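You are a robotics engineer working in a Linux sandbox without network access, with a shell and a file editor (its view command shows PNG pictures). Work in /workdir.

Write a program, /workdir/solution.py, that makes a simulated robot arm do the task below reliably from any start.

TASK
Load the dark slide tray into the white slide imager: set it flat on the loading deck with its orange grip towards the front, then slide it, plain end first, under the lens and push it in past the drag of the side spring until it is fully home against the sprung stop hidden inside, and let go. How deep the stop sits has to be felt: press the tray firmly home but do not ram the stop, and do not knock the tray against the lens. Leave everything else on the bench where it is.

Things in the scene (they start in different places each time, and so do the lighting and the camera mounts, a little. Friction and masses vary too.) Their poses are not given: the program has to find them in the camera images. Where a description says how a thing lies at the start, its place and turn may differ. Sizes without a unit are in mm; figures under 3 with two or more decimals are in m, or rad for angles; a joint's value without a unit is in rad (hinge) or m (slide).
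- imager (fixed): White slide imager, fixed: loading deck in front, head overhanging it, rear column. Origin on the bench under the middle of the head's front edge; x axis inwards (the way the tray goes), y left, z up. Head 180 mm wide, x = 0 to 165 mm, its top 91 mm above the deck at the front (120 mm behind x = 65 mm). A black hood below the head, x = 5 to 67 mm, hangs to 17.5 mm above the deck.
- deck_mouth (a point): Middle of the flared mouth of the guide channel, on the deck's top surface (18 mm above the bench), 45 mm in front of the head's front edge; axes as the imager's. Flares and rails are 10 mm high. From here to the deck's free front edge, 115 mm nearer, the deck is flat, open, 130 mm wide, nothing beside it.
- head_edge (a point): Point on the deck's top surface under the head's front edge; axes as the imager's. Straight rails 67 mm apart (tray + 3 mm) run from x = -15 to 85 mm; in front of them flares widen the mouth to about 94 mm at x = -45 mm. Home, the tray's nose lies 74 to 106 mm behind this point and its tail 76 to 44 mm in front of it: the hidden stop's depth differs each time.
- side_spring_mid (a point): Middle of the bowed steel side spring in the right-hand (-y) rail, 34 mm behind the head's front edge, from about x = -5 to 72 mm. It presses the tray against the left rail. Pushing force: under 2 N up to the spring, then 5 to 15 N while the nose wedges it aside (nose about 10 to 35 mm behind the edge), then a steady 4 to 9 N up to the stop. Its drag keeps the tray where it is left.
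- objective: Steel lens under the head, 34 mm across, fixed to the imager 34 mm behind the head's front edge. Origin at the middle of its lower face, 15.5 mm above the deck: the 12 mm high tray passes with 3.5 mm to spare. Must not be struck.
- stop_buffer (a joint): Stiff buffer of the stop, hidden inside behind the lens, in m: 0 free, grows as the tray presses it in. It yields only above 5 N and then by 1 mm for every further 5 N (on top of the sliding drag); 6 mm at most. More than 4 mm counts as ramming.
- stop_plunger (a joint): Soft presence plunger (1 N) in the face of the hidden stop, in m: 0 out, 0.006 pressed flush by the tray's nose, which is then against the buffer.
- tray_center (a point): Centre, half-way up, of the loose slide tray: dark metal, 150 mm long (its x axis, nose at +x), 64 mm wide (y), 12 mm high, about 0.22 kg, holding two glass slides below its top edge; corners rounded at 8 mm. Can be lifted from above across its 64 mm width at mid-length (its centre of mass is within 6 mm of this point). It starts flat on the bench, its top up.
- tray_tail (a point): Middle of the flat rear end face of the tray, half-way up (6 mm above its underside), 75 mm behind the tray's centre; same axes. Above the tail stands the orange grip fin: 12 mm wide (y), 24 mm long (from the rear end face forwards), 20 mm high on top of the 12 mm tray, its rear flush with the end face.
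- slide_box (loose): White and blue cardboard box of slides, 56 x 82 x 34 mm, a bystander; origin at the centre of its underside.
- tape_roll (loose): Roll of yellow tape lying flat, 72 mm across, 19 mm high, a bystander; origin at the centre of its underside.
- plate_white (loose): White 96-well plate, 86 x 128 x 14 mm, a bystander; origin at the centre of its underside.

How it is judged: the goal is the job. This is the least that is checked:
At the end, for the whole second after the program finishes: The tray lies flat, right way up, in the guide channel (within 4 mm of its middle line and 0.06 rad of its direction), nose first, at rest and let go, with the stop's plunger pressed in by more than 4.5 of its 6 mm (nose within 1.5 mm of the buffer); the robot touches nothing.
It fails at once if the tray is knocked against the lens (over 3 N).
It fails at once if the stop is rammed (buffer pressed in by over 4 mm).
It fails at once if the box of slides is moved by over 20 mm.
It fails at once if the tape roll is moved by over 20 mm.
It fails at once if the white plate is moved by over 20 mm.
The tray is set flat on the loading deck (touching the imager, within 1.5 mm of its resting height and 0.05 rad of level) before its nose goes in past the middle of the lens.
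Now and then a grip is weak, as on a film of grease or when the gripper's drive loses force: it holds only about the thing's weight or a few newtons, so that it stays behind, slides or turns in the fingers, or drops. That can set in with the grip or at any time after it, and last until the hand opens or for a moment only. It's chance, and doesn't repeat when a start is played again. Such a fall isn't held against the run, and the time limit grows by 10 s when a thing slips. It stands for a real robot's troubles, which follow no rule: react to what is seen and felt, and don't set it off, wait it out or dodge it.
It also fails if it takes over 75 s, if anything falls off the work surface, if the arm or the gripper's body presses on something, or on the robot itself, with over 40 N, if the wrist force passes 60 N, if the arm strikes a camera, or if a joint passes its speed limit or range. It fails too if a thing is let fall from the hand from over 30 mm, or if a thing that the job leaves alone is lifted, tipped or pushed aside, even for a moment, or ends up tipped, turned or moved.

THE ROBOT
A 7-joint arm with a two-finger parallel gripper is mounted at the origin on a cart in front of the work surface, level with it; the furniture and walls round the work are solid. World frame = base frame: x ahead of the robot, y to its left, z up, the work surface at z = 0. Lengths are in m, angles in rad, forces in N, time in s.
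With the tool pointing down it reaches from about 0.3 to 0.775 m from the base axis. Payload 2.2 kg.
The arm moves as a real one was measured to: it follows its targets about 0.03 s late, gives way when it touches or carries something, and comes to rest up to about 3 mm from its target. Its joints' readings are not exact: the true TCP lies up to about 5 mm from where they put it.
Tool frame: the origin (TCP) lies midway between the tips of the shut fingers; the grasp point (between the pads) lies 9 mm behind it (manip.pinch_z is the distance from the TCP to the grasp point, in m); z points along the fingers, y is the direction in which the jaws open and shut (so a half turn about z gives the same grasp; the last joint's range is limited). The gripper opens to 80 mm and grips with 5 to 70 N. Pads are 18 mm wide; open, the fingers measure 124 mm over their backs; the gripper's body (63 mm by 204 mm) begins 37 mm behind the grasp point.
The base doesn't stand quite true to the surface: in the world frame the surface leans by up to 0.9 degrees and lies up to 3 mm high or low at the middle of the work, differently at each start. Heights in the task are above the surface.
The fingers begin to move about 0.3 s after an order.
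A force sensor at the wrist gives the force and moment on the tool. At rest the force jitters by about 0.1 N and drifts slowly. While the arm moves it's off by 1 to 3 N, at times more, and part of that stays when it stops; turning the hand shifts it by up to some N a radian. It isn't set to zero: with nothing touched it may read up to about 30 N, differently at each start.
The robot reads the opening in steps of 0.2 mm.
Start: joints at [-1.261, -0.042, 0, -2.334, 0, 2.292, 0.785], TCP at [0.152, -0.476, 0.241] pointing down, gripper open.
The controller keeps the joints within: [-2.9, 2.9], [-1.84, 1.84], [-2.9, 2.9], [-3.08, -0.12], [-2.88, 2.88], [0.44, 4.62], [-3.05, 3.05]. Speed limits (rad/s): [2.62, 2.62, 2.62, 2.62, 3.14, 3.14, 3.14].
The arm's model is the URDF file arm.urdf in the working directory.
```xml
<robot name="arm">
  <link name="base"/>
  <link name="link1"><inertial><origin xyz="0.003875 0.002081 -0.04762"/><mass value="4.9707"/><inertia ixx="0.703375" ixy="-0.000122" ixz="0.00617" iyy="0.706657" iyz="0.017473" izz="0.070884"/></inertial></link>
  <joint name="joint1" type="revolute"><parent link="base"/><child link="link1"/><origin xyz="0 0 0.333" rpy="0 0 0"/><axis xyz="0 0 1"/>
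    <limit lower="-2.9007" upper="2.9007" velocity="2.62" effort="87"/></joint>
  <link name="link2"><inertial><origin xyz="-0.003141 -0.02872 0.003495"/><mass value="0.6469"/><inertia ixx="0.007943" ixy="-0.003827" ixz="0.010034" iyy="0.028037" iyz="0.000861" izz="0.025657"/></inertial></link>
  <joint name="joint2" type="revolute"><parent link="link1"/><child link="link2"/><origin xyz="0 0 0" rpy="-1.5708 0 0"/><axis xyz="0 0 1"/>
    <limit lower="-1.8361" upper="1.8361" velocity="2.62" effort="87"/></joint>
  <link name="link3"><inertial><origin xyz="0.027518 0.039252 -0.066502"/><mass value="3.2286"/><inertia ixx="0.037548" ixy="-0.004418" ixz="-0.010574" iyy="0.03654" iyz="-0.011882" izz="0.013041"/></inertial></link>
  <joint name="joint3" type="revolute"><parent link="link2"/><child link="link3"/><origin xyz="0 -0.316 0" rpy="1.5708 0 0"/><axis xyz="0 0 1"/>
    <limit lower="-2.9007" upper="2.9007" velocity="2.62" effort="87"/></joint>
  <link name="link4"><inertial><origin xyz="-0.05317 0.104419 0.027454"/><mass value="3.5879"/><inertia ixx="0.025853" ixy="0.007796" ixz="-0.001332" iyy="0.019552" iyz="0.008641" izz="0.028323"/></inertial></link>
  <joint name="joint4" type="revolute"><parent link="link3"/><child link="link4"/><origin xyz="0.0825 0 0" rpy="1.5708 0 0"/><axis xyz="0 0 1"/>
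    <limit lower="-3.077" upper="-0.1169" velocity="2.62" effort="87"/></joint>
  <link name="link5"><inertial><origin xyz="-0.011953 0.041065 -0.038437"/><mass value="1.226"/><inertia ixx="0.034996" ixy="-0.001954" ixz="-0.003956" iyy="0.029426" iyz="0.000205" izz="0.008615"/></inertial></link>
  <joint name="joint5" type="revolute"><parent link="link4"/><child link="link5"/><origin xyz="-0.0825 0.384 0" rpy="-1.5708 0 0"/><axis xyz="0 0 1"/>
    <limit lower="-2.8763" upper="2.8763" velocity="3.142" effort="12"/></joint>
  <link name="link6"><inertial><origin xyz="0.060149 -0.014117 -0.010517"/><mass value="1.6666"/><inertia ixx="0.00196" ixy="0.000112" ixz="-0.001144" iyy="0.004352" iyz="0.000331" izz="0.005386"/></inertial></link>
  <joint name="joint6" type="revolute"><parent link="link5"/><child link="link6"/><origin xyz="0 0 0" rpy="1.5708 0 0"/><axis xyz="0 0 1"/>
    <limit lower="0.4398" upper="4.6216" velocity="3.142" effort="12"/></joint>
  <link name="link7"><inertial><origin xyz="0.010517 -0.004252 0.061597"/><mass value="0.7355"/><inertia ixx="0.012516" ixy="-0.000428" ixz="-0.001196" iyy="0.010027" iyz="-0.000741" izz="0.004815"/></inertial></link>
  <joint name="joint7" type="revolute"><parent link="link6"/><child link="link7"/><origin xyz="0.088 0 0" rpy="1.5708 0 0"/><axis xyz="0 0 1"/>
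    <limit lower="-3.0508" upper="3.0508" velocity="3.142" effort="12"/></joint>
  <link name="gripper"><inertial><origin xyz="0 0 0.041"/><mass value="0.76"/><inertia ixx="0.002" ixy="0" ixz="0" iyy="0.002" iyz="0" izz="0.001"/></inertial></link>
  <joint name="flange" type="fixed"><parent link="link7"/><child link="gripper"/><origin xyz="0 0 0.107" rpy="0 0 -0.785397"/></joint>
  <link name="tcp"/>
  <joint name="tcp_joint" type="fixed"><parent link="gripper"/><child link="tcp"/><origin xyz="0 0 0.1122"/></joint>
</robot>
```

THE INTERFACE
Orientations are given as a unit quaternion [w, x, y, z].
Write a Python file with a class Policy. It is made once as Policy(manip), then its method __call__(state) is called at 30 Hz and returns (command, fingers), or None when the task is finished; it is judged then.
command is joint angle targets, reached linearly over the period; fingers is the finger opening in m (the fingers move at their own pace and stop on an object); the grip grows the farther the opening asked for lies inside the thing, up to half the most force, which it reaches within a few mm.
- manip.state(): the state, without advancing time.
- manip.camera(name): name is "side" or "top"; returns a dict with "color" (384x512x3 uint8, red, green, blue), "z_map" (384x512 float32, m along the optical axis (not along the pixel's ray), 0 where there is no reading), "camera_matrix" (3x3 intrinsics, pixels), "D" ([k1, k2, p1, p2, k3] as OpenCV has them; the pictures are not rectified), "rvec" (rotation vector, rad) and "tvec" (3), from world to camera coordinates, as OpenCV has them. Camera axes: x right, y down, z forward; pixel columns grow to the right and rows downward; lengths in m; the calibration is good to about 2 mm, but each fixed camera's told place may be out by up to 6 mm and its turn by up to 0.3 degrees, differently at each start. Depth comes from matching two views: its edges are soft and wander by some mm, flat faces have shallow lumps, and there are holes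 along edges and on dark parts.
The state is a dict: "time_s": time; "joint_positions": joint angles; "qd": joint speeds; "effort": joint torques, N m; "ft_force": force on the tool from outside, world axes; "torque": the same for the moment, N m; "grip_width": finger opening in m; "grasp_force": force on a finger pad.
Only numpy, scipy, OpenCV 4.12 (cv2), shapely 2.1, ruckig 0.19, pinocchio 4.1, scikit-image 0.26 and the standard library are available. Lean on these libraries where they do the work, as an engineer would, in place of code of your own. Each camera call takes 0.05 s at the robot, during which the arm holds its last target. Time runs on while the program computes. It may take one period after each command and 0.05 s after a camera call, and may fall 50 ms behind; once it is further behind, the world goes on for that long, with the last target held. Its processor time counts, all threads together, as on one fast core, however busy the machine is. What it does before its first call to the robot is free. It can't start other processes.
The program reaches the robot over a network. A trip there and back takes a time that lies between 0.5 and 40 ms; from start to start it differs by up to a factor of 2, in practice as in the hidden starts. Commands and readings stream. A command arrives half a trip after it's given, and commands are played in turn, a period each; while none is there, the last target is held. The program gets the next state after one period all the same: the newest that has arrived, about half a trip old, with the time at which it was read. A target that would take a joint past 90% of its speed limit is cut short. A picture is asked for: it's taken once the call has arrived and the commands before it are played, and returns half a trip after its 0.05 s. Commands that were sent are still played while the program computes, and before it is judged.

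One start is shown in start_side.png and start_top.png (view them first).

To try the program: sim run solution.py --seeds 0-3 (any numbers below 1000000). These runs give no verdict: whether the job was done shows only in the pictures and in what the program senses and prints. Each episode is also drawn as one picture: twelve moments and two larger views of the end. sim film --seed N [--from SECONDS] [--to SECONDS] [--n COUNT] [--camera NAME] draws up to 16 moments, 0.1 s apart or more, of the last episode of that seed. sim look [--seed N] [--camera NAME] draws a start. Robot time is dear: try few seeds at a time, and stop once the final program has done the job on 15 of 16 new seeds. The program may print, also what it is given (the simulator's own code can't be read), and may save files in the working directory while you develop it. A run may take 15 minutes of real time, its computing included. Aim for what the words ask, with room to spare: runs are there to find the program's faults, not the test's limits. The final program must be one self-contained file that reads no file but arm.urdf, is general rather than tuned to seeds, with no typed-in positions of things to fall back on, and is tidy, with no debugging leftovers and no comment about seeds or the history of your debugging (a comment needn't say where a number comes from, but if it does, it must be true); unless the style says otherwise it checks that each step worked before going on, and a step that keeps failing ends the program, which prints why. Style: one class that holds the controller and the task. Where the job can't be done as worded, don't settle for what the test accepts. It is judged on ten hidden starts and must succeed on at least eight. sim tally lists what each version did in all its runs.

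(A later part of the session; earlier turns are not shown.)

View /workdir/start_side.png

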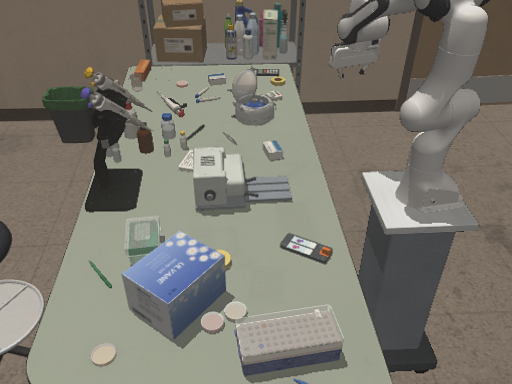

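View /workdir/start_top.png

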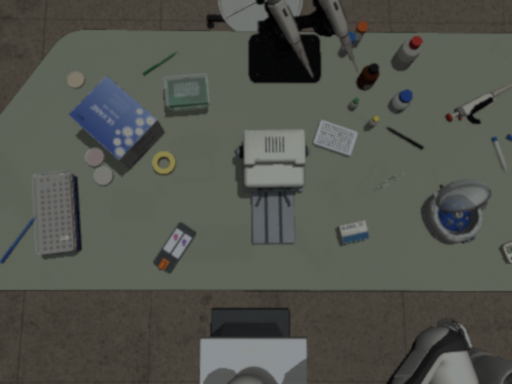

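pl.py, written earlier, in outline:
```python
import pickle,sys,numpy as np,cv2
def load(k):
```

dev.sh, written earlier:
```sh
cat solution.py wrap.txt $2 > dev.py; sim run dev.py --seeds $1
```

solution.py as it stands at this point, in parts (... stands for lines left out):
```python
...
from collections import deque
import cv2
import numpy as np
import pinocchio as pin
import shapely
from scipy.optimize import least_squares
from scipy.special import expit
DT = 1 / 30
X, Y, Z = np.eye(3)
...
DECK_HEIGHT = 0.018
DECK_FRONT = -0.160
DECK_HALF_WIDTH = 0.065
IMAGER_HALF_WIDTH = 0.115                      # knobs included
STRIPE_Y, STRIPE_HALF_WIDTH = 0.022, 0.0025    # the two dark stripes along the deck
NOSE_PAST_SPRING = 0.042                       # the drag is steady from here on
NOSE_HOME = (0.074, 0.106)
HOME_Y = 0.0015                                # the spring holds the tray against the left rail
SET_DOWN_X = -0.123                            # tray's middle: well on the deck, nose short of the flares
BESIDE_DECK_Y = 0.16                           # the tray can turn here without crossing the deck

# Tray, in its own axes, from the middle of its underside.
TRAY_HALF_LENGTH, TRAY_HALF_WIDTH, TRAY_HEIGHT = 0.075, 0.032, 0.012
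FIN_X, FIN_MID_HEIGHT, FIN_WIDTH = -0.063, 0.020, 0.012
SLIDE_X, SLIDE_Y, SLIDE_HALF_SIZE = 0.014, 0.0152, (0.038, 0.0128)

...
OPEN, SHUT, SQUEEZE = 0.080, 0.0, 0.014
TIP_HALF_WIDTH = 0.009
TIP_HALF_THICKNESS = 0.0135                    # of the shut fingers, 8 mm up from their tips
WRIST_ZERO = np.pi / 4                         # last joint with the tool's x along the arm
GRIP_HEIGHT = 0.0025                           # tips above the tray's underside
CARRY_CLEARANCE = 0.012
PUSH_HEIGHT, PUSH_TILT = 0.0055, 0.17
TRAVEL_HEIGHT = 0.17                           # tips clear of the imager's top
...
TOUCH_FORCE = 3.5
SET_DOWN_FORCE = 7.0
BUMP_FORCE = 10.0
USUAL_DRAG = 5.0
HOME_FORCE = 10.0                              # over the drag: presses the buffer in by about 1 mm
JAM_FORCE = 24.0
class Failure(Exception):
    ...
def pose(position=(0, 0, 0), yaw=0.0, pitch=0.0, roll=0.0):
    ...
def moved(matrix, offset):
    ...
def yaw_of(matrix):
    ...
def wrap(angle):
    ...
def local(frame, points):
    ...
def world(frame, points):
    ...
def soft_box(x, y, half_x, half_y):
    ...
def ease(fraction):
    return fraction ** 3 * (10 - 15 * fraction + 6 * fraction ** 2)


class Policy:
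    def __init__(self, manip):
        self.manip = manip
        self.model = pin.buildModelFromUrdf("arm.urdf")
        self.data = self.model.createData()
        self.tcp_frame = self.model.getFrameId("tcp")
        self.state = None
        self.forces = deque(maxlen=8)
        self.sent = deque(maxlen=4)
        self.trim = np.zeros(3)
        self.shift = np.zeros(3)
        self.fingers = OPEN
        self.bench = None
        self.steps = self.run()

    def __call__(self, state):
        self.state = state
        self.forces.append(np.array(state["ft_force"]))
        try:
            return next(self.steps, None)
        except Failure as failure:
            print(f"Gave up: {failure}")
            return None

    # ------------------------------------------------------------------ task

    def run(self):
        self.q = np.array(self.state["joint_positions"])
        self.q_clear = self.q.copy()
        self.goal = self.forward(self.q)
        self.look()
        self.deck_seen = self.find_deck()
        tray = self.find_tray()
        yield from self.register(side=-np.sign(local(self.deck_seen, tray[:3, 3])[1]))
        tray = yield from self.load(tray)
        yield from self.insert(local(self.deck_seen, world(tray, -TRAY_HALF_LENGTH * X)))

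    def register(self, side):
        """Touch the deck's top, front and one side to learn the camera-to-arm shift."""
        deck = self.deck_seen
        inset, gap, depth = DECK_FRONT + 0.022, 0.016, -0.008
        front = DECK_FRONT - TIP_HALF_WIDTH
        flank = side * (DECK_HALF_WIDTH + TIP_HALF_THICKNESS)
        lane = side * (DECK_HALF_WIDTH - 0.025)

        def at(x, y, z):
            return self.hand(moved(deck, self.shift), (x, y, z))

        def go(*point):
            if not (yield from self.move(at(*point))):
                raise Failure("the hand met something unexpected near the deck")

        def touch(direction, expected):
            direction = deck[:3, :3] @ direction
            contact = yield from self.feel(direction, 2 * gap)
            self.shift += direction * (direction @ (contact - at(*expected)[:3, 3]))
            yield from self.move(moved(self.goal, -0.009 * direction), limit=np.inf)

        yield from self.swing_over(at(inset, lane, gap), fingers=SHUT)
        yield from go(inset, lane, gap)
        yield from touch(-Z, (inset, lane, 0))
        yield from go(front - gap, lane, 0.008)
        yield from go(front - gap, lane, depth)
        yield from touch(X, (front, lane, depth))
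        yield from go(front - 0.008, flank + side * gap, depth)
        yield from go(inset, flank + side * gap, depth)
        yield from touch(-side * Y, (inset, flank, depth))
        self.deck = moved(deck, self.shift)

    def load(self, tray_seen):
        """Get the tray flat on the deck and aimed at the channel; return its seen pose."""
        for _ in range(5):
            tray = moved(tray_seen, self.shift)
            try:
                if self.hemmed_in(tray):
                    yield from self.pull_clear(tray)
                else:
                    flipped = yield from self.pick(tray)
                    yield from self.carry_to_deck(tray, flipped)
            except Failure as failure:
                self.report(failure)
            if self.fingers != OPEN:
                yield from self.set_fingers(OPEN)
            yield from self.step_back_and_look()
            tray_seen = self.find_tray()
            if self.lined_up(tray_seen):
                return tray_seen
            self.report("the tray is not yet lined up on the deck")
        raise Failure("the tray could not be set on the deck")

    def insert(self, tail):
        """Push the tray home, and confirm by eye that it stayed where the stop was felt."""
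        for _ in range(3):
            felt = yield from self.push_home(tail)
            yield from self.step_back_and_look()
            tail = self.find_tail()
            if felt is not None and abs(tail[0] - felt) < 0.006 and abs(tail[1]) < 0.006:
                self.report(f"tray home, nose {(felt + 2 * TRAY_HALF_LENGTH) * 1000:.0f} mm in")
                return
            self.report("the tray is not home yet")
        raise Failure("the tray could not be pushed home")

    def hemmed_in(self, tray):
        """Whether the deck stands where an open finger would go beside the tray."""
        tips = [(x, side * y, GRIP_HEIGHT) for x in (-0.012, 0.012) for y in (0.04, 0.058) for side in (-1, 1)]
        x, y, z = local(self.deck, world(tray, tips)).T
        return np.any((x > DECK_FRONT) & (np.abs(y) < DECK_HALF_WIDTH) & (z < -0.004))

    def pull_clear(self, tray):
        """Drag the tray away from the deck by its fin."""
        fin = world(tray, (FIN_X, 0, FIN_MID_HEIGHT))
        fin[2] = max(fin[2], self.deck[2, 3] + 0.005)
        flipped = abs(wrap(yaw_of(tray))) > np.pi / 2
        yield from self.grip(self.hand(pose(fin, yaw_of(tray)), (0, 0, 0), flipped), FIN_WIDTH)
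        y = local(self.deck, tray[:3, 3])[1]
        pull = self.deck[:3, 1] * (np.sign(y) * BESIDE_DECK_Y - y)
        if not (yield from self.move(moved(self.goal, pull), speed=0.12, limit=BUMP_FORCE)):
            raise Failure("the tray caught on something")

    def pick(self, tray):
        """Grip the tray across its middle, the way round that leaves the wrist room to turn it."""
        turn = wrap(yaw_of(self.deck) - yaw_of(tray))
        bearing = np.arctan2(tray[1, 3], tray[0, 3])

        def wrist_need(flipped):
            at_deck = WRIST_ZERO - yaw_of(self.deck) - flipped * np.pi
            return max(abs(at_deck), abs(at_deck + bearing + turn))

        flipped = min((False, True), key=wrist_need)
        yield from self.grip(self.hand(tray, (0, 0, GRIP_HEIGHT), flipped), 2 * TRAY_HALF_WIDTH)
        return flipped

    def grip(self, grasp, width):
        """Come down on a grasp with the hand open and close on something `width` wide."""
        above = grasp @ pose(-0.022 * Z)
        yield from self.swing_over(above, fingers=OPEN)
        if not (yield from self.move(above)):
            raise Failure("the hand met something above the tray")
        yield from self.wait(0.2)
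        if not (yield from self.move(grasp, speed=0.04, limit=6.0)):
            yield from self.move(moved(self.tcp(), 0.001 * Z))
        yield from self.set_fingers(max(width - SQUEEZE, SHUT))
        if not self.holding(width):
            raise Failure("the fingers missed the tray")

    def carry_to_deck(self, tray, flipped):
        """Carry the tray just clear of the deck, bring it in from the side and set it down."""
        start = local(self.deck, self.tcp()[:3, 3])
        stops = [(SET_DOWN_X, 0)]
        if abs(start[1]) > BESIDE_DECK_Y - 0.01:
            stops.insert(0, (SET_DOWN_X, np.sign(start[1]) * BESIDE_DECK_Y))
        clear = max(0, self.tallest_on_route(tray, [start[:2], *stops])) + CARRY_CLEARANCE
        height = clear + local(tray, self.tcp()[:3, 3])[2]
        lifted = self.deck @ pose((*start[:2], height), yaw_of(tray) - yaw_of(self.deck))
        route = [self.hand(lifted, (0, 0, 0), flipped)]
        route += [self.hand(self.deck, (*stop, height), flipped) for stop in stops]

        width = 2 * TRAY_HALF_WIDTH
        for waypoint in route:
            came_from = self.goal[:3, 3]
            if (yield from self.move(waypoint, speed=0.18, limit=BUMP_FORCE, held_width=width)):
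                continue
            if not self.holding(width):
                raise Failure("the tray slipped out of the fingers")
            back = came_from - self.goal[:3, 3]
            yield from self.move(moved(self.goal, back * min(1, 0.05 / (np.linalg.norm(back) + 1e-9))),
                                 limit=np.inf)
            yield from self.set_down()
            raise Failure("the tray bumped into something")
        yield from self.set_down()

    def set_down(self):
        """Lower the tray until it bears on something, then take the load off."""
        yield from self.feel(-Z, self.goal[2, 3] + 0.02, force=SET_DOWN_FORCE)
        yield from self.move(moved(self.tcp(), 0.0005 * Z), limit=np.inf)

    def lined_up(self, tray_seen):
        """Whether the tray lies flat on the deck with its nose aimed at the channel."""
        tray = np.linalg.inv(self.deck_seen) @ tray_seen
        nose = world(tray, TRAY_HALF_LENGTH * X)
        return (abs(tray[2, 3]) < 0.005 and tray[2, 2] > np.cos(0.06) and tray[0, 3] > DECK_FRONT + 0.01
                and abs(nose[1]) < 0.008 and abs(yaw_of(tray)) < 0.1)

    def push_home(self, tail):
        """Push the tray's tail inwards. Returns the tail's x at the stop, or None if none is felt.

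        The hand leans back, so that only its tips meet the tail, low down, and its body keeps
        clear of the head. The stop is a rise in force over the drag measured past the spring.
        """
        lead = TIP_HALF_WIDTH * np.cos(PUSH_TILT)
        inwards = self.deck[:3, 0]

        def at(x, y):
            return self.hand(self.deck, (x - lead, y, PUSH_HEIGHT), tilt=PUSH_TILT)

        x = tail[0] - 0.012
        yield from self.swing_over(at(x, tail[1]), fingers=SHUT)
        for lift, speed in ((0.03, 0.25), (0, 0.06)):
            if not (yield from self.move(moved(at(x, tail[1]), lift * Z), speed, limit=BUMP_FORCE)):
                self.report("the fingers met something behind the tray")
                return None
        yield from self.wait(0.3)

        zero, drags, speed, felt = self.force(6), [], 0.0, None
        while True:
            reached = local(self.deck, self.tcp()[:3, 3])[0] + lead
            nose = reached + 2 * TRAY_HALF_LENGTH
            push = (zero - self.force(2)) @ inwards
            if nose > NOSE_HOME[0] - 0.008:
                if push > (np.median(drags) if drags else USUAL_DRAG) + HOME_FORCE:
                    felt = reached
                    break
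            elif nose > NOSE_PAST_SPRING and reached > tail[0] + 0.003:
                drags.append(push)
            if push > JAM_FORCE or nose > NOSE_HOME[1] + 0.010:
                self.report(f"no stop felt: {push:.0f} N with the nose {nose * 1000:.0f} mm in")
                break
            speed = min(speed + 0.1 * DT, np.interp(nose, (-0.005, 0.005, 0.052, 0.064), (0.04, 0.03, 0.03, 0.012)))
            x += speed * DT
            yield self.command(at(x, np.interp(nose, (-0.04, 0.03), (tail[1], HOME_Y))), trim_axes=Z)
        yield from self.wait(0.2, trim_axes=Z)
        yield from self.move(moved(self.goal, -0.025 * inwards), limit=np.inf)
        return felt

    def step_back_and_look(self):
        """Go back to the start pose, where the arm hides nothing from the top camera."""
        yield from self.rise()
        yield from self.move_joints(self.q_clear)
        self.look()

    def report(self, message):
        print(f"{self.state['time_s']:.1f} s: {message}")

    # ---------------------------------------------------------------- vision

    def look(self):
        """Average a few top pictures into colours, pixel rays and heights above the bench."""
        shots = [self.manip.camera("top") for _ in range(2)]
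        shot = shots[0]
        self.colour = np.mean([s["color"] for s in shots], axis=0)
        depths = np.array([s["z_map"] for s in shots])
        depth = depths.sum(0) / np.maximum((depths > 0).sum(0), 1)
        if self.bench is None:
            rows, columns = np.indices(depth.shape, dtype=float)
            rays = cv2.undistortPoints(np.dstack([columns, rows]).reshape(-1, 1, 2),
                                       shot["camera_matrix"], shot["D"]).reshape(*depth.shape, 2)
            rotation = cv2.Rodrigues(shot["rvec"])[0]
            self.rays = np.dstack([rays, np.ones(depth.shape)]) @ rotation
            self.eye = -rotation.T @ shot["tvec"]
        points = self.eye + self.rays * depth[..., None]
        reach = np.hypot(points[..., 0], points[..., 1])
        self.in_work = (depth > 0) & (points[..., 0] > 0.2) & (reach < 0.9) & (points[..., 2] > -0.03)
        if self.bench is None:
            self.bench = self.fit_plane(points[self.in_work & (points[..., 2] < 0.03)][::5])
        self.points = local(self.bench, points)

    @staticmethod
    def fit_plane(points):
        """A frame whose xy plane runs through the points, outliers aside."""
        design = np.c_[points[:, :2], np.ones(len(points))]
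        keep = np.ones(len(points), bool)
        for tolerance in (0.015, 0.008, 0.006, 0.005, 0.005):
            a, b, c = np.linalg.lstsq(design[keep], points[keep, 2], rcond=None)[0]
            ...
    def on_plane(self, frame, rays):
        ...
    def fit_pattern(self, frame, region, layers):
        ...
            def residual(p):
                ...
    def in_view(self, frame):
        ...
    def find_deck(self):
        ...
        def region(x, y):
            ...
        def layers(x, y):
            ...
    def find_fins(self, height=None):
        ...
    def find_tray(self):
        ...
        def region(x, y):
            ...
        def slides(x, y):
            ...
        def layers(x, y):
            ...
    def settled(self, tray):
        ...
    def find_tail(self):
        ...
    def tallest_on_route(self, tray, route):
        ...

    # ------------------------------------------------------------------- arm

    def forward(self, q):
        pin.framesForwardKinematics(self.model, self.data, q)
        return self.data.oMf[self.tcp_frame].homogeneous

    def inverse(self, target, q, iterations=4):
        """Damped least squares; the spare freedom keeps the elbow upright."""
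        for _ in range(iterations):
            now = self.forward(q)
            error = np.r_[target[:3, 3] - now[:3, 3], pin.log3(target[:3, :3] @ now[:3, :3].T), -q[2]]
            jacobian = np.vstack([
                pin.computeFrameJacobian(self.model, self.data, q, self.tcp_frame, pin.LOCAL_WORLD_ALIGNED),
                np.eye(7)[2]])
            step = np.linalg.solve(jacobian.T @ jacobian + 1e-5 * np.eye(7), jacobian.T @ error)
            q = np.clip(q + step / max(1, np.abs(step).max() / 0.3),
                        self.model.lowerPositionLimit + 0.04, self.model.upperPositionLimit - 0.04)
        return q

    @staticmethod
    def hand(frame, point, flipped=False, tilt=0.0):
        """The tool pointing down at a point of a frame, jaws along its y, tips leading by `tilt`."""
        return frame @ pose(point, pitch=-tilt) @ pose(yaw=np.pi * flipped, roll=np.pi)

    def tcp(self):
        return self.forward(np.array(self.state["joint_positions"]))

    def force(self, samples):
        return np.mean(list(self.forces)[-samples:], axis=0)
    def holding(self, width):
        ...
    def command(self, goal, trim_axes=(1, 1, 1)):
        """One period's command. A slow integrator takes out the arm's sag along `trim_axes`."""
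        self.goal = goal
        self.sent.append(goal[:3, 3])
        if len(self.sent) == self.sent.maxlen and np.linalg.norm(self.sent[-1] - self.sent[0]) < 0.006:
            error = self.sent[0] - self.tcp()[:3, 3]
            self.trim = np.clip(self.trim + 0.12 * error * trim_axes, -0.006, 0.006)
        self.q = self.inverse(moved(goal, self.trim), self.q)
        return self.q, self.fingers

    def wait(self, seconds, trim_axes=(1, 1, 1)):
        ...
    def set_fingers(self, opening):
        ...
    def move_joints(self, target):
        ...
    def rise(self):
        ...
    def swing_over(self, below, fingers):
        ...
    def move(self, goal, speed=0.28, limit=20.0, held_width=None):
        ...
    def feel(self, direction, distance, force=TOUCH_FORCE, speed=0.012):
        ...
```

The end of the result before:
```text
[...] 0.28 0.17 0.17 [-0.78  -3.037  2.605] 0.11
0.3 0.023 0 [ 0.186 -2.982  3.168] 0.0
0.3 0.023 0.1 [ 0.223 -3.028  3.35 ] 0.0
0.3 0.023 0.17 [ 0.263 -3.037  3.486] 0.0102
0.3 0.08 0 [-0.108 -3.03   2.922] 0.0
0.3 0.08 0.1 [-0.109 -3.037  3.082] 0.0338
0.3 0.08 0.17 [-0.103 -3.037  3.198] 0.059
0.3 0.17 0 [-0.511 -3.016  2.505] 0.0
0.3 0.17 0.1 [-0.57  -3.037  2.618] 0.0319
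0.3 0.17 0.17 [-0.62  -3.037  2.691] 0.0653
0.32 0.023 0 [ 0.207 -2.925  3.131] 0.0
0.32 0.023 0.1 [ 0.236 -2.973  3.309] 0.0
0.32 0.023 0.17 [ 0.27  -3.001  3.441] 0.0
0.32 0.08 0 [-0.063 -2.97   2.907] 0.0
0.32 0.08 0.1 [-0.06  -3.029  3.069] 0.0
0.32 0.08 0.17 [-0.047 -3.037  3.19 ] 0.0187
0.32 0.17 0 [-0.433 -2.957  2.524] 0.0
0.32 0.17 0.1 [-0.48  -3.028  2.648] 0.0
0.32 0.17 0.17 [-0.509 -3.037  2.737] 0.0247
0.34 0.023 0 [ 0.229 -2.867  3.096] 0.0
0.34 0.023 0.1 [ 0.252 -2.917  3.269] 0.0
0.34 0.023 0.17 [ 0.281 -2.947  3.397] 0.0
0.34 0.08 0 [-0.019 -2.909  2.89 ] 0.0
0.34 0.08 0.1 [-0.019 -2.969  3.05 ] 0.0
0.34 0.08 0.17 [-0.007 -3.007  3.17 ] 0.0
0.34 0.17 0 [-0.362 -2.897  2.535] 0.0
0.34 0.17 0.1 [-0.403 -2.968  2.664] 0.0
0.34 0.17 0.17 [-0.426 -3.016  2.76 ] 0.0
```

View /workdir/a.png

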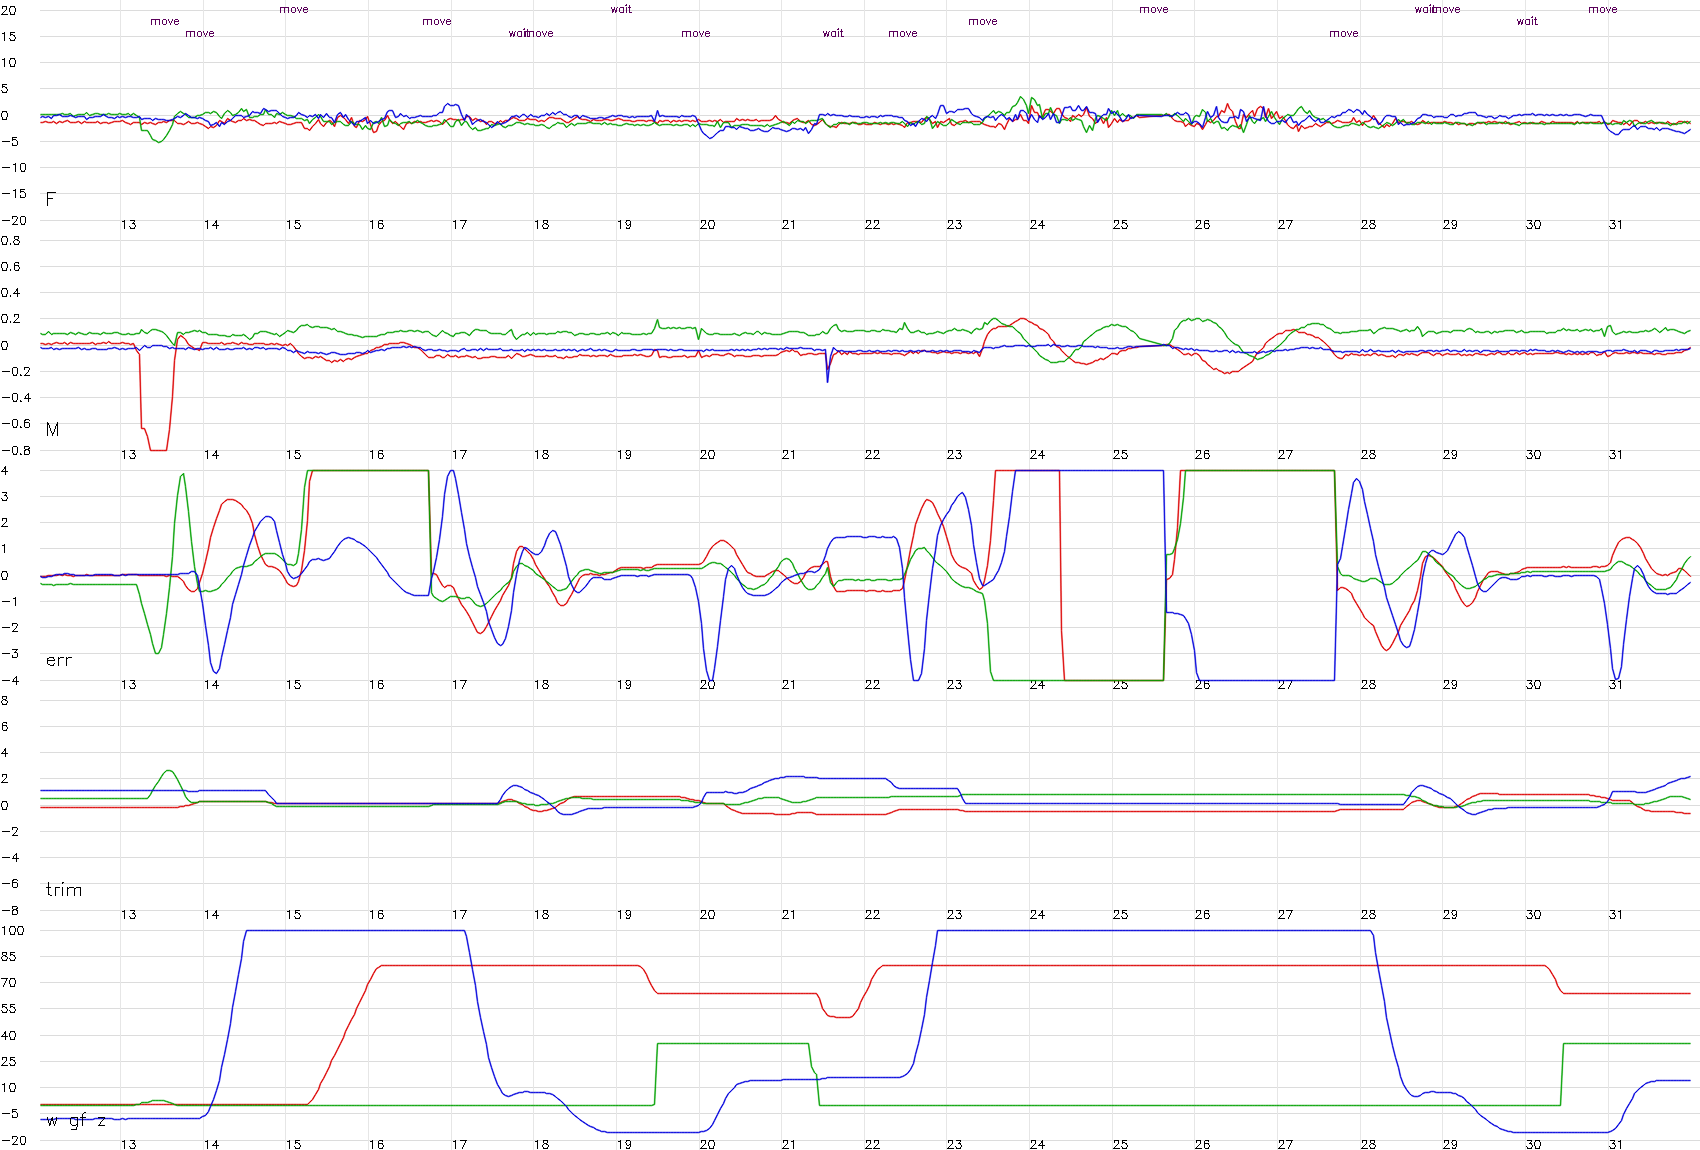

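```bash
cd /workdir; cat > ed.py <<'E'
s=open('solution.py').read()
def R(a,b):
    global s
    assert s.count(a)==1,a
    s=s.replace(a,b)
a=s.index('    def inverse(');b=s.index('    @staticmethod\n    def hand(')
s=s[:a]+'''    def inverse(self, target, q, iterations=4):
        """Weighted least squares that also draws joints 3 and 5 towards zero.

        That keeps the elbow upright, and the wrist calm where it is stretched straight.
        """
        weights = np.array([10, 10, 10, 1, 1, 1, 1, 0.08])
        for _ in range(iterations):
            now = self.forward(q)
            error = weights * np.r_[target[:3, 3] - now[:3, 3], pin.log3(target[:3, :3] @ now[:3, :3].T), -q[[2, 4]]]
            jacobian = weights[:, None] * np.vstack([
                pin.computeFrameJacobian(self.model, self.data, q, self.tcp_frame, pin.LOCAL_WORLD_ALIGNED),
                np.eye(7)[[2, 4]]])
            step = np.linalg.lstsq(jacobian, error, rcond=1e-4)[0]
            q = np.clip(q + step / max(1, np.abs(step).max() / 0.3),
                        self.model.lowerPositionLimit + 0.025, self.model.upperPositionLimit - 0.025)
        return q

'''+s[b:]
R('''        self.q = self.inverse(moved(goal, self.trim), self.q)
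''','''        step = self.inverse(moved(goal, self.trim), self.q) - self.q
        self.q = self.q + step / max(1, np.max(np.abs(step) / (0.7 * DT * self.model.velocityLimit)))
''')
R('''        The hand leans back, so that only its tips meet the tail, low down, and its body keeps
        clear of the head. The stop is a rise in force over the drag measured past the spring.
''','''        The hand leans back on the way to the spring, so that only its tips meet the tail, low
        down, and its body keeps clear of the head. The stop is a rise in force over the drag
        measured past the spring.
''')
R('''            return self.hand(self.deck, (x - lead, y, PUSH_HEIGHT), tilt=PUSH_TILT)''','''            tilt = np.interp(x + 2 * TRAY_HALF_LENGTH, (-0.050, 0.005), (0, PUSH_TILT))
            return self.hand(self.deck, (x - TIP_HALF_WIDTH, y, PUSH_HEIGHT), tilt=tilt)''')
R("        lead = TIP_HALF_WIDTH * np.cos(PUSH_TILT)\n","")
R("[0] + lead\n","[0] + TIP_HALF_WIDTH\n")
a=s.index('    def grip(');b=s.index('    def carry_to_deck(')
s=s[:a]+'''    def grip(self, grasp, width):
        """Close on something `width` wide; after a miss, try a little to either side."""
        yield from self.swing_over(grasp @ pose(-0.022 * Z), fingers=OPEN)
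        for aside in (0, 0.006, -0.006):
            target = grasp @ pose(aside * Y)
            if not (yield from self.move(target @ pose(-0.022 * Z))):
                raise Failure("the hand met something above the tray")
            yield from self.wait(0.2)
            if not (yield from self.move(target, speed=0.04, limit=6.0)):
                yield from self.move(moved(self.tcp(), 0.001 * Z), limit=np.inf)
            yield from self.set_fingers(max(width - SQUEEZE, SHUT))
            if self.holding(width):
                return
            self.report("the fingers missed the tray")
            yield from self.set_fingers(OPEN)
            yield from self.move(target @ pose(-0.022 * Z), limit=np.inf)
        raise Failure("the tray could not be gripped")

'''+s[b:]
open('solution.py','w').write(s)
E
python3 ed.py
cat > drop.txt <<'E'
    def hook(s,out,names):
        # test only: let go once when the hand is DROP_Y from the deck's middle line
        if 'carry_to_deck' in names and not getattr(s,'done',0) and abs(local(s.deck,s.tcp()[:3,3])[1])<DROP_Y:
            s.done=1; s.until=s.state['time_s']+0.7; print('  forced drop')
        if s.state['time_s']<getattr(s,'until',0): return out[0],0.075
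        return out
CARRY_CLEARANCE=0.008
E
(cat drop.txt; echo DROP_Y=0.145) > d1.txt; (cat drop.txt; echo DROP_Y=0.125) > d2.txt
cat solution.py wrap.txt d1.txt > dev1.py; cat solution.py wrap.txt d2.txt > dev2.py
sim run dev1.py --seeds 3; sim run dev2.py --seeds 1
```

```text
seed 3: ran (53.65 s, 0.58 s of it while the program computed)
  peaks (forces smoothed over 0.04 s; joint_speed as a share of its limit): {'wrist_N': 20.46, 'joint_speed': 0.75}
  printed:
      t=0.0 tray in deck [-94.9 219.2 -18. ] [-0.    -0.     2.416]
      forced drop
    24.1 s: the tray slipped out of the fingers
      t=27.4 tray in deck [-122.5   89.2   -7.5] [-0.368  0.022  0.001]
    27.4 s: the tray is not yet lined up on the deck
      t=39.0 tray in deck [-1.23e+02 -1.00e-01  0.00e+00] [ 0.     0.    -0.019]
      seen nose 76.8 y 1.6
    52.1 s: tray home, nose 79 mm in
      log 5 shift [-0.9  7.7 -8.6]
seed 3 drawn, picture: /workdir/pics/film_14_3.png
1 run
seed 1: ran (67.58 s, 0.47 s of it while the program computed)
  peaks (forces smoothed over 0.04 s; joint_speed as a share of its limit): {'wrist_N': 19.19, 'joint_speed': 0.62}
  printed:
      t=0.0 tray in deck [-133.1 -239.6  -18. ] [0.    0.    2.959]
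    21.5 s: the tray slipped out of the fingers
      t=26.7 tray in deck [-133.7 -241.8  -18. ] [0.    0.    2.946]
    26.7 s: the tray is not yet lined up on the deck
      forced drop
    38.4 s: the tray slipped out of the fingers
      t=41.5 tray in deck [-126.4  -37.3    0. ] [ 0.  0. -0.]
    41.5 s: the tray is not yet lined up on the deck
      t=52.3 tray in deck [-122.1    0.6    0. ] [ 0.     0.    -0.003]
      seen nose 84.9 y 1.3
    66.1 s: tray home, nose 86 mm in
      log 6 shift [ 2.6 -3.1 -0.3]
seed 1 drawn, picture: /workdir/pics/film_15_1.png
1 run
```

```bash
cd /workdir; (cat drop.txt; echo DROP_Y=0.1535) > d1.txt
cat > d2.txt <<'E'
    def grip(s,grasp,width):
        if not getattr(s,'off',0): s.off=1; grasp=grasp@pose(0.02*X)
        yield from super().grip(grasp,width)
    def hook(s,out,names):
        # test only: ease the first grip for a moment so that the tray turns in the fingers
        if 'carry_to_deck' in names and not getattr(s,'done',0) and local(s.deck,s.tcp()[:3,3])[2]>0.008:
            s.done=1; s.until=s.state['time_s']+0.6; print('  eased grip',s.state['time_s'])
        if s.state['time_s']<getattr(s,'until',0): return out[0],0.0635
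        return out
CARRY_CLEARANCE=0.009
E
cat solution.py wrap.txt d1.txt > dev1.py; cat solution.py wrap.txt d2.txt > dev2.py
sim run dev1.py --seeds 5 & sleep 30; sim run dev2.py --seeds 6; wait
```

```text
seed 5: ran (75.11 s, 0.52 s of it while the program computed)
  peaks (forces smoothed over 0.04 s; joint_speed as a share of its limit): {'wrist_N': 19.1, 'joint_speed': 0.64}
  printed:
      t=0.0 tray in deck [-277.   409.5  -18. ] [ 0.     0.    -2.742]
    18.7 s: the tray slipped out of the fingers
      t=22.9 tray in deck [-275.5  406.7  -18. ] [ 0.     0.    -2.752]
    22.9 s: the tray is not yet lined up on the deck
      forced drop
    33.1 s: the tray slipped out of the fingers
      t=37.6 tray in deck [-116.8  105.3  -18. ] [ 0.     0.    -0.004]
    37.6 s: the tray is not yet lined up on the deck
      t=48.1 tray in deck [-117.1  159.9  -18. ] [ 0.     0.    -0.003]
    48.1 s: the tray is not yet lined up on the deck
      t=60.8 tray in deck [-124.    -1.8    0. ] [ 0.     0.    -0.007]
      seen nose 76.6 y 1.2
    73.5 s: tray home, nose 77 mm in
      log 7 shift [1.5 3.3 0.9]
seed 5 drawn, picture: /workdir/pics/film_16_5.png
1 run
seed 6: ran (83.93 s, 0.51 s of it while the program computed)
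  peaks (forces smoothed over 0.04 s; joint_speed as a share of its limit): {'wrist_N': 18.16, 'joint_speed': 0.65}
  printed:
      t=0.0 tray in deck [-135.6  363.8  -18. ] [ 0.     0.    -2.116]
      eased grip 18.5667
    25.6 s: the tray bumped into something
      t=30.3 tray in deck [-101.8  131.2  -18. ] [0.    0.    0.055]
    30.3 s: the tray is not yet lined up on the deck
    40.7 s: the tray bumped into something
      t=44.2 tray in deck [-103.8  114.3  -18. ] [0.    0.    0.035]
    44.2 s: the tray is not yet lined up on the deck
      t=54.4 tray in deck [-103.1  159.6  -18. ] [0.    0.    0.045]
    54.4 s: the tray is not yet lined up on the deck
      t=67.3 tray in deck [-124.1   -0.8    0. ] [ 0.     0.    -0.017]
      seen nose 108.3 y 1.9
    82.5 s: tray home, nose 108 mm in
      log 8 shift [-0.2  5.7 -0.9]
seed 6 drawn, picture: /workdir/pics/film_17_6.png
1 run
```

```bash
cd /workdir; python3 pl.py 8 16 44; sim film --seed 6 --from 33.5 --to 41.5 --n 9 --camera side
```

View /workdir/a.png

```text
picture: /workdir/pics/part_1_6.png
```

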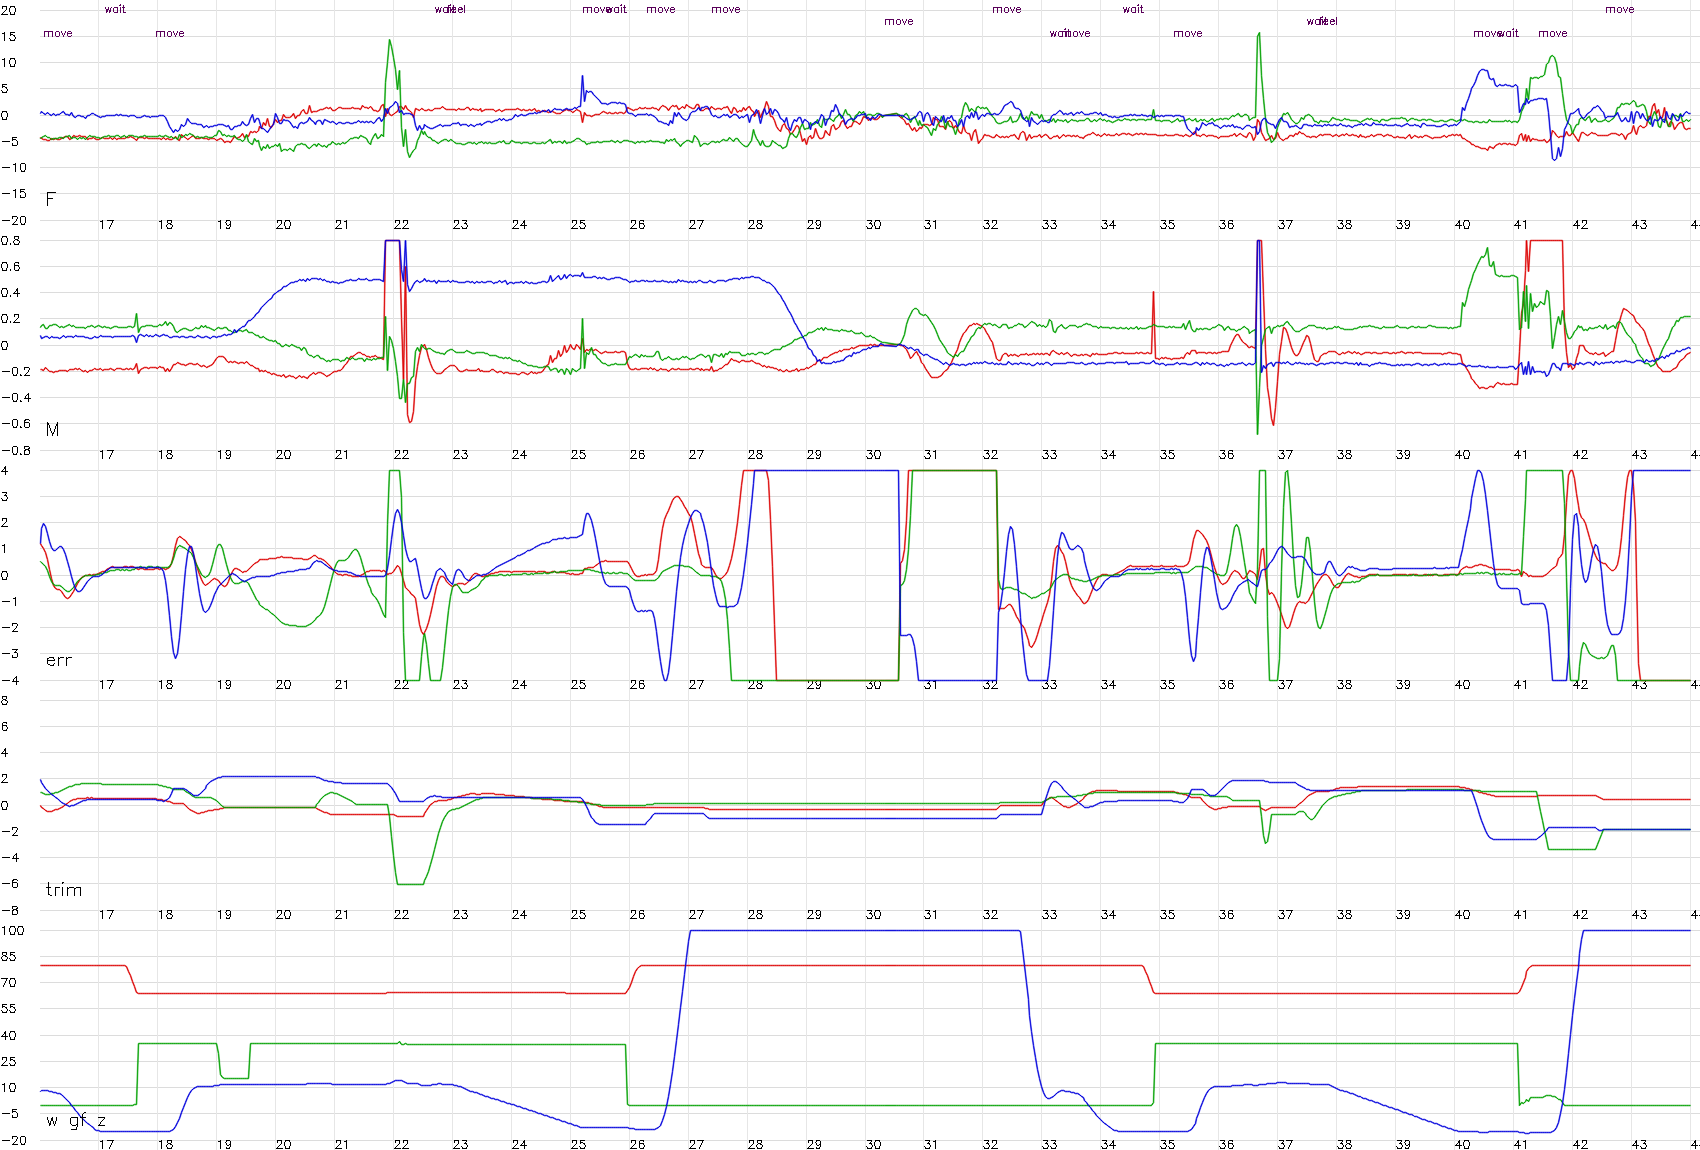

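```bash
cd /workdir; cat > ed.py <<'E'
s=open('solution.py').read()
def R(a,b):
    global s
    assert s.count(a)==1,a
    s=s.replace(a,b)
R('''        stops = [(SET_DOWN_X, 0)]
        if abs(start[1]) > BESIDE_DECK_Y - 0.01:
            stops.insert(0, (SET_DOWN_X, np.sign(start[1]) * BESIDE_DECK_Y))
''','''        first_y = start[1] if abs(start[1]) < DECK_HALF_WIDTH else np.sign(start[1]) * BESIDE_DECK_Y
        stops = [(CROSSING_X, first_y), (CROSSING_X, 0), (SET_DOWN_X, 0)]
''')
R("came_from = self.goal[:3, 3]\n","came_from = self.goal\n")
R('''            back = came_from - self.goal[:3, 3]
            yield from self.move(moved(self.goal, back * min(1, 0.05 / (np.linalg.norm(back) + 1e-9))),
                                 limit=np.inf)
''','''            yield from self.move(came_from, speed=0.18, limit=np.inf)
''')
R('''SET_DOWN_X = -0.123                            # tray's middle: well on the deck, nose short of the flares
''','''CROSSING_X = -0.135                            # tray's middle, moving sideways: nose clear of the flares
SET_DOWN_X = -0.123                            # tray's middle, set down: nose at the mouth
''')
open('solution.py','w').write(s)
E
python3 ed.py
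cat > sig.py <<'E'
from pl import *
import solution as S,glob
ims=[]
for k in sorted(int(f[8:-4]) for f in glob.glob('data/log*.pkl')):
    if k<int(sys.argv[1]): continue
    a=load(k);i=[j for j,n in enumerate(a['n']) if n.endswith('push_home')]
    p=S.Policy(None);sh=a['d']['shots'];sz=[]
    for c in sh[::2]:
        r,g,b=np.moveaxis(c['color'].astype(float),-1,0);o=(r>1.25*g)&(g>1.2*b)&(r>2*b)&(r>35);sz.append(int(o[130:285,100:400].sum()))
    if not i: continue
    F0=a['F'][i[0]-5:i[0]].mean(0);j=np.arange(i[0],i[-1]+12);x=a['p'][j,0]+159;F=a['F'][j]-F0
    dr=np.median(-F[(x>42)&(x<66),0]);print(k,'deck',a['d']['deck'][:2,3].round(3),'wedge %.1f drag %.1f peak-drag %.1f Fz@peak %.1f Fy %.1f zrange %.1f %.1f'%(-F[x<42,0].min(),dr,-F[:,0].min()-dr,F[F[:,0].argmin(),2],F[F[:,0].argmin(),1],a['p'][j,2].min(),a['p'][j,2].max()),'orange px',sz)
    im=np.full((200,800,3),255,np.uint8)
    for v in range(-5,25,5):cv2.line(im,(0,160-v*7),(800,160-v*7),(220,)*3)
    for v in range(-60,120,10):cv2.line(im,(int((v+65)*4.4),0),(int((v+65)*4.4),200),(220,)*3);cv2.putText(im,str(v),(int((v+65)*4.4),198),0,.35,(0,0,0))
    for y,c in((-F[:,0],(0,0,220)),(F[:,2],(220,0,0))):cv2.polylines(im,[np.c_[(x+65)*4.4,160-y*7].astype(np.int32)],False,c,1,cv2.LINE_AA)
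    cv2.putText(im,str(k),(5,15),0,.5,(0,0,0));ims.append(im)
ims+=[ims[0]*0]*(len(ims)%2);cv2.imwrite('a.png',np.vstack([np.hstack(ims[i:i+2]) for i in range(0,len(ims),2)]))
E
sh dev.sh 10-13; python3 sig.py 2
```

View /workdir/a.png

```text
seed 10: ran (44.44 s, 0.96 s of it while the program computed)
  peaks (forces smoothed over 0.04 s; joint_speed as a share of its limit): {'wrist_N': 17.65, 'joint_speed': 0.62}
  printed:
      t=0.0 tray in deck [-170.  -356.3  -18. ] [-0.    -0.     0.521]
      t=28.8 tray in deck [-121.1    0.7    0. ] [ 0.     0.    -0.007]
      seen nose 91.4 y 1.3
    43.0 s: tray home, nose 93 mm in
      log 11 shift [-1.1  2.2  0.5]
seed 11: ran (41.42 s, 1.0 s of it while the program computed)
  peaks (forces smoothed over 0.04 s; joint_speed as a share of its limit): {'wrist_N': 20.82, 'joint_speed': 0.63}
  printed:
      t=0.0 tray in deck [ -34.5 -191.3  -18. ] [ 0.     0.    -0.735]
      t=27.1 tray in deck [-121.1    1.1    0. ] [ 0.     0.    -0.004]
      seen nose 82.9 y 2.7
    39.9 s: tray home, nose 81 mm in
      log 9 shift [10.6  5.3  2.8]
seed 12: ran (46.33 s, 0.79 s of it while the program computed)
  peaks (forces smoothed over 0.04 s; joint_speed as a share of its limit): {'wrist_N': 17.76, 'joint_speed': 0.62}
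  printed:
      t=0.0 tray in deck [ -98.  -329.3  -18. ] [0.    0.    1.196]
      t=30.1 tray in deck [-121.9    1.4    0. ] [ 0.     0.    -0.013]
      seen nose 86.7 y 0.7
    44.8 s: tray home, nose 88 mm in
      log 10 shift [-3.9 -0.4  0.5]
seed 13: ran (42.84 s, 1.23 s of it while the program computed)
  peaks (forces smoothed over 0.04 s; joint_speed as a share of its limit): {'wrist_N': 18.34, 'joint_speed': 0.62}
  printed:
      t=0.0 tray in deck [ -27.3 -201.4  -18. ] [-0.    0.    0.86]
      t=28.0 tray in deck [-121.3    0.7    0. ] [-0.    -0.     0.003]
      seen nose 78.3 y 1.2
    41.3 s: tray home, nose 79 mm in
      log 12 shift [-5.2  2.4  2.2]
seed 10 drawn, picture: /workdir/pics/film_21_10.png
seed 11 drawn, picture: /workdir/pics/film_21_11.png
seed 12 drawn, picture: /workdir/pics/film_21_12.png
seed 13 drawn, picture: /workdir/pics/film_21_13.png
4 run
2 deck [0.59  0.079] wedge 3.9 drag 2.5 peak-drag 14.4 Fz@peak 11.0 Fy -0.7 zrange 5.4 6.0 orange px [69, 77, 75]
3 deck [0.625 0.085] wedge 3.6 drag 2.0 peak-drag 14.1 Fz@peak 4.4 Fy 0.7 zrange 5.2 6.1 orange px [68, 71, 67]
4 deck [0.64  0.011] wedge 3.4 drag 2.4 peak-drag 14.6 Fz@peak 7.8 Fy 1.8 zrange 5.3 5.9 orange px [67, 60, 58]
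5 deck [0.547 0.026] wedge 4.0 drag 2.7 peak-drag 13.3 Fz@peak 8.7 Fy 2.7 zrange 5.2 6.2 orange px [69, 74, 68, 65]
6 deck [0.59  0.079] wedge 3.8 drag 2.7 peak-drag 13.8 Fz@peak 9.3 Fy 0.0 zrange 5.2 5.9 orange px [69, 78, 80, 76, 72]
7 deck [ 0.685 -0.038] wedge 4.6 drag 3.3 peak-drag 14.0 Fz@peak 7.3 Fy 0.3 zrange 5.2 6.0 orange px [65, 65, 59, 61, 60, 54]
8 deck [ 0.652 -0.057] wedge 3.7 drag 1.7 peak-drag 14.9 Fz@peak 5.2 Fy 0.1 zrange 5.2 5.9 orange px [55, 49, 47, 48, 41, 48]
9 deck [ 0.609 -0.096] wedge 4.6 drag 3.4 peak-drag 13.5 Fz@peak 9.3 Fy 2.4 zrange 5.2 6.1 orange px [74, 75, 75]
10 deck [0.552 0.155] wedge 3.1 drag 1.9 peak-drag 13.4 Fz@peak 6.3 Fy 1.6 zrange 5.3 6.1 orange px [62, 64, 63]
11 deck [0.667 0.018] wedge 3.1 drag 1.5 peak-drag 13.6 Fz@peak 7.0 Fy 2.4 zrange 5.2 5.9 orange px [60, 61, 62]
12 deck [0.636 0.052] wedge 4.7 drag 3.1 peak-drag 14.2 Fz@peak 5.3 Fy 1.2 zrange 5.2 6.1 orange px [61, 64, 58]
```

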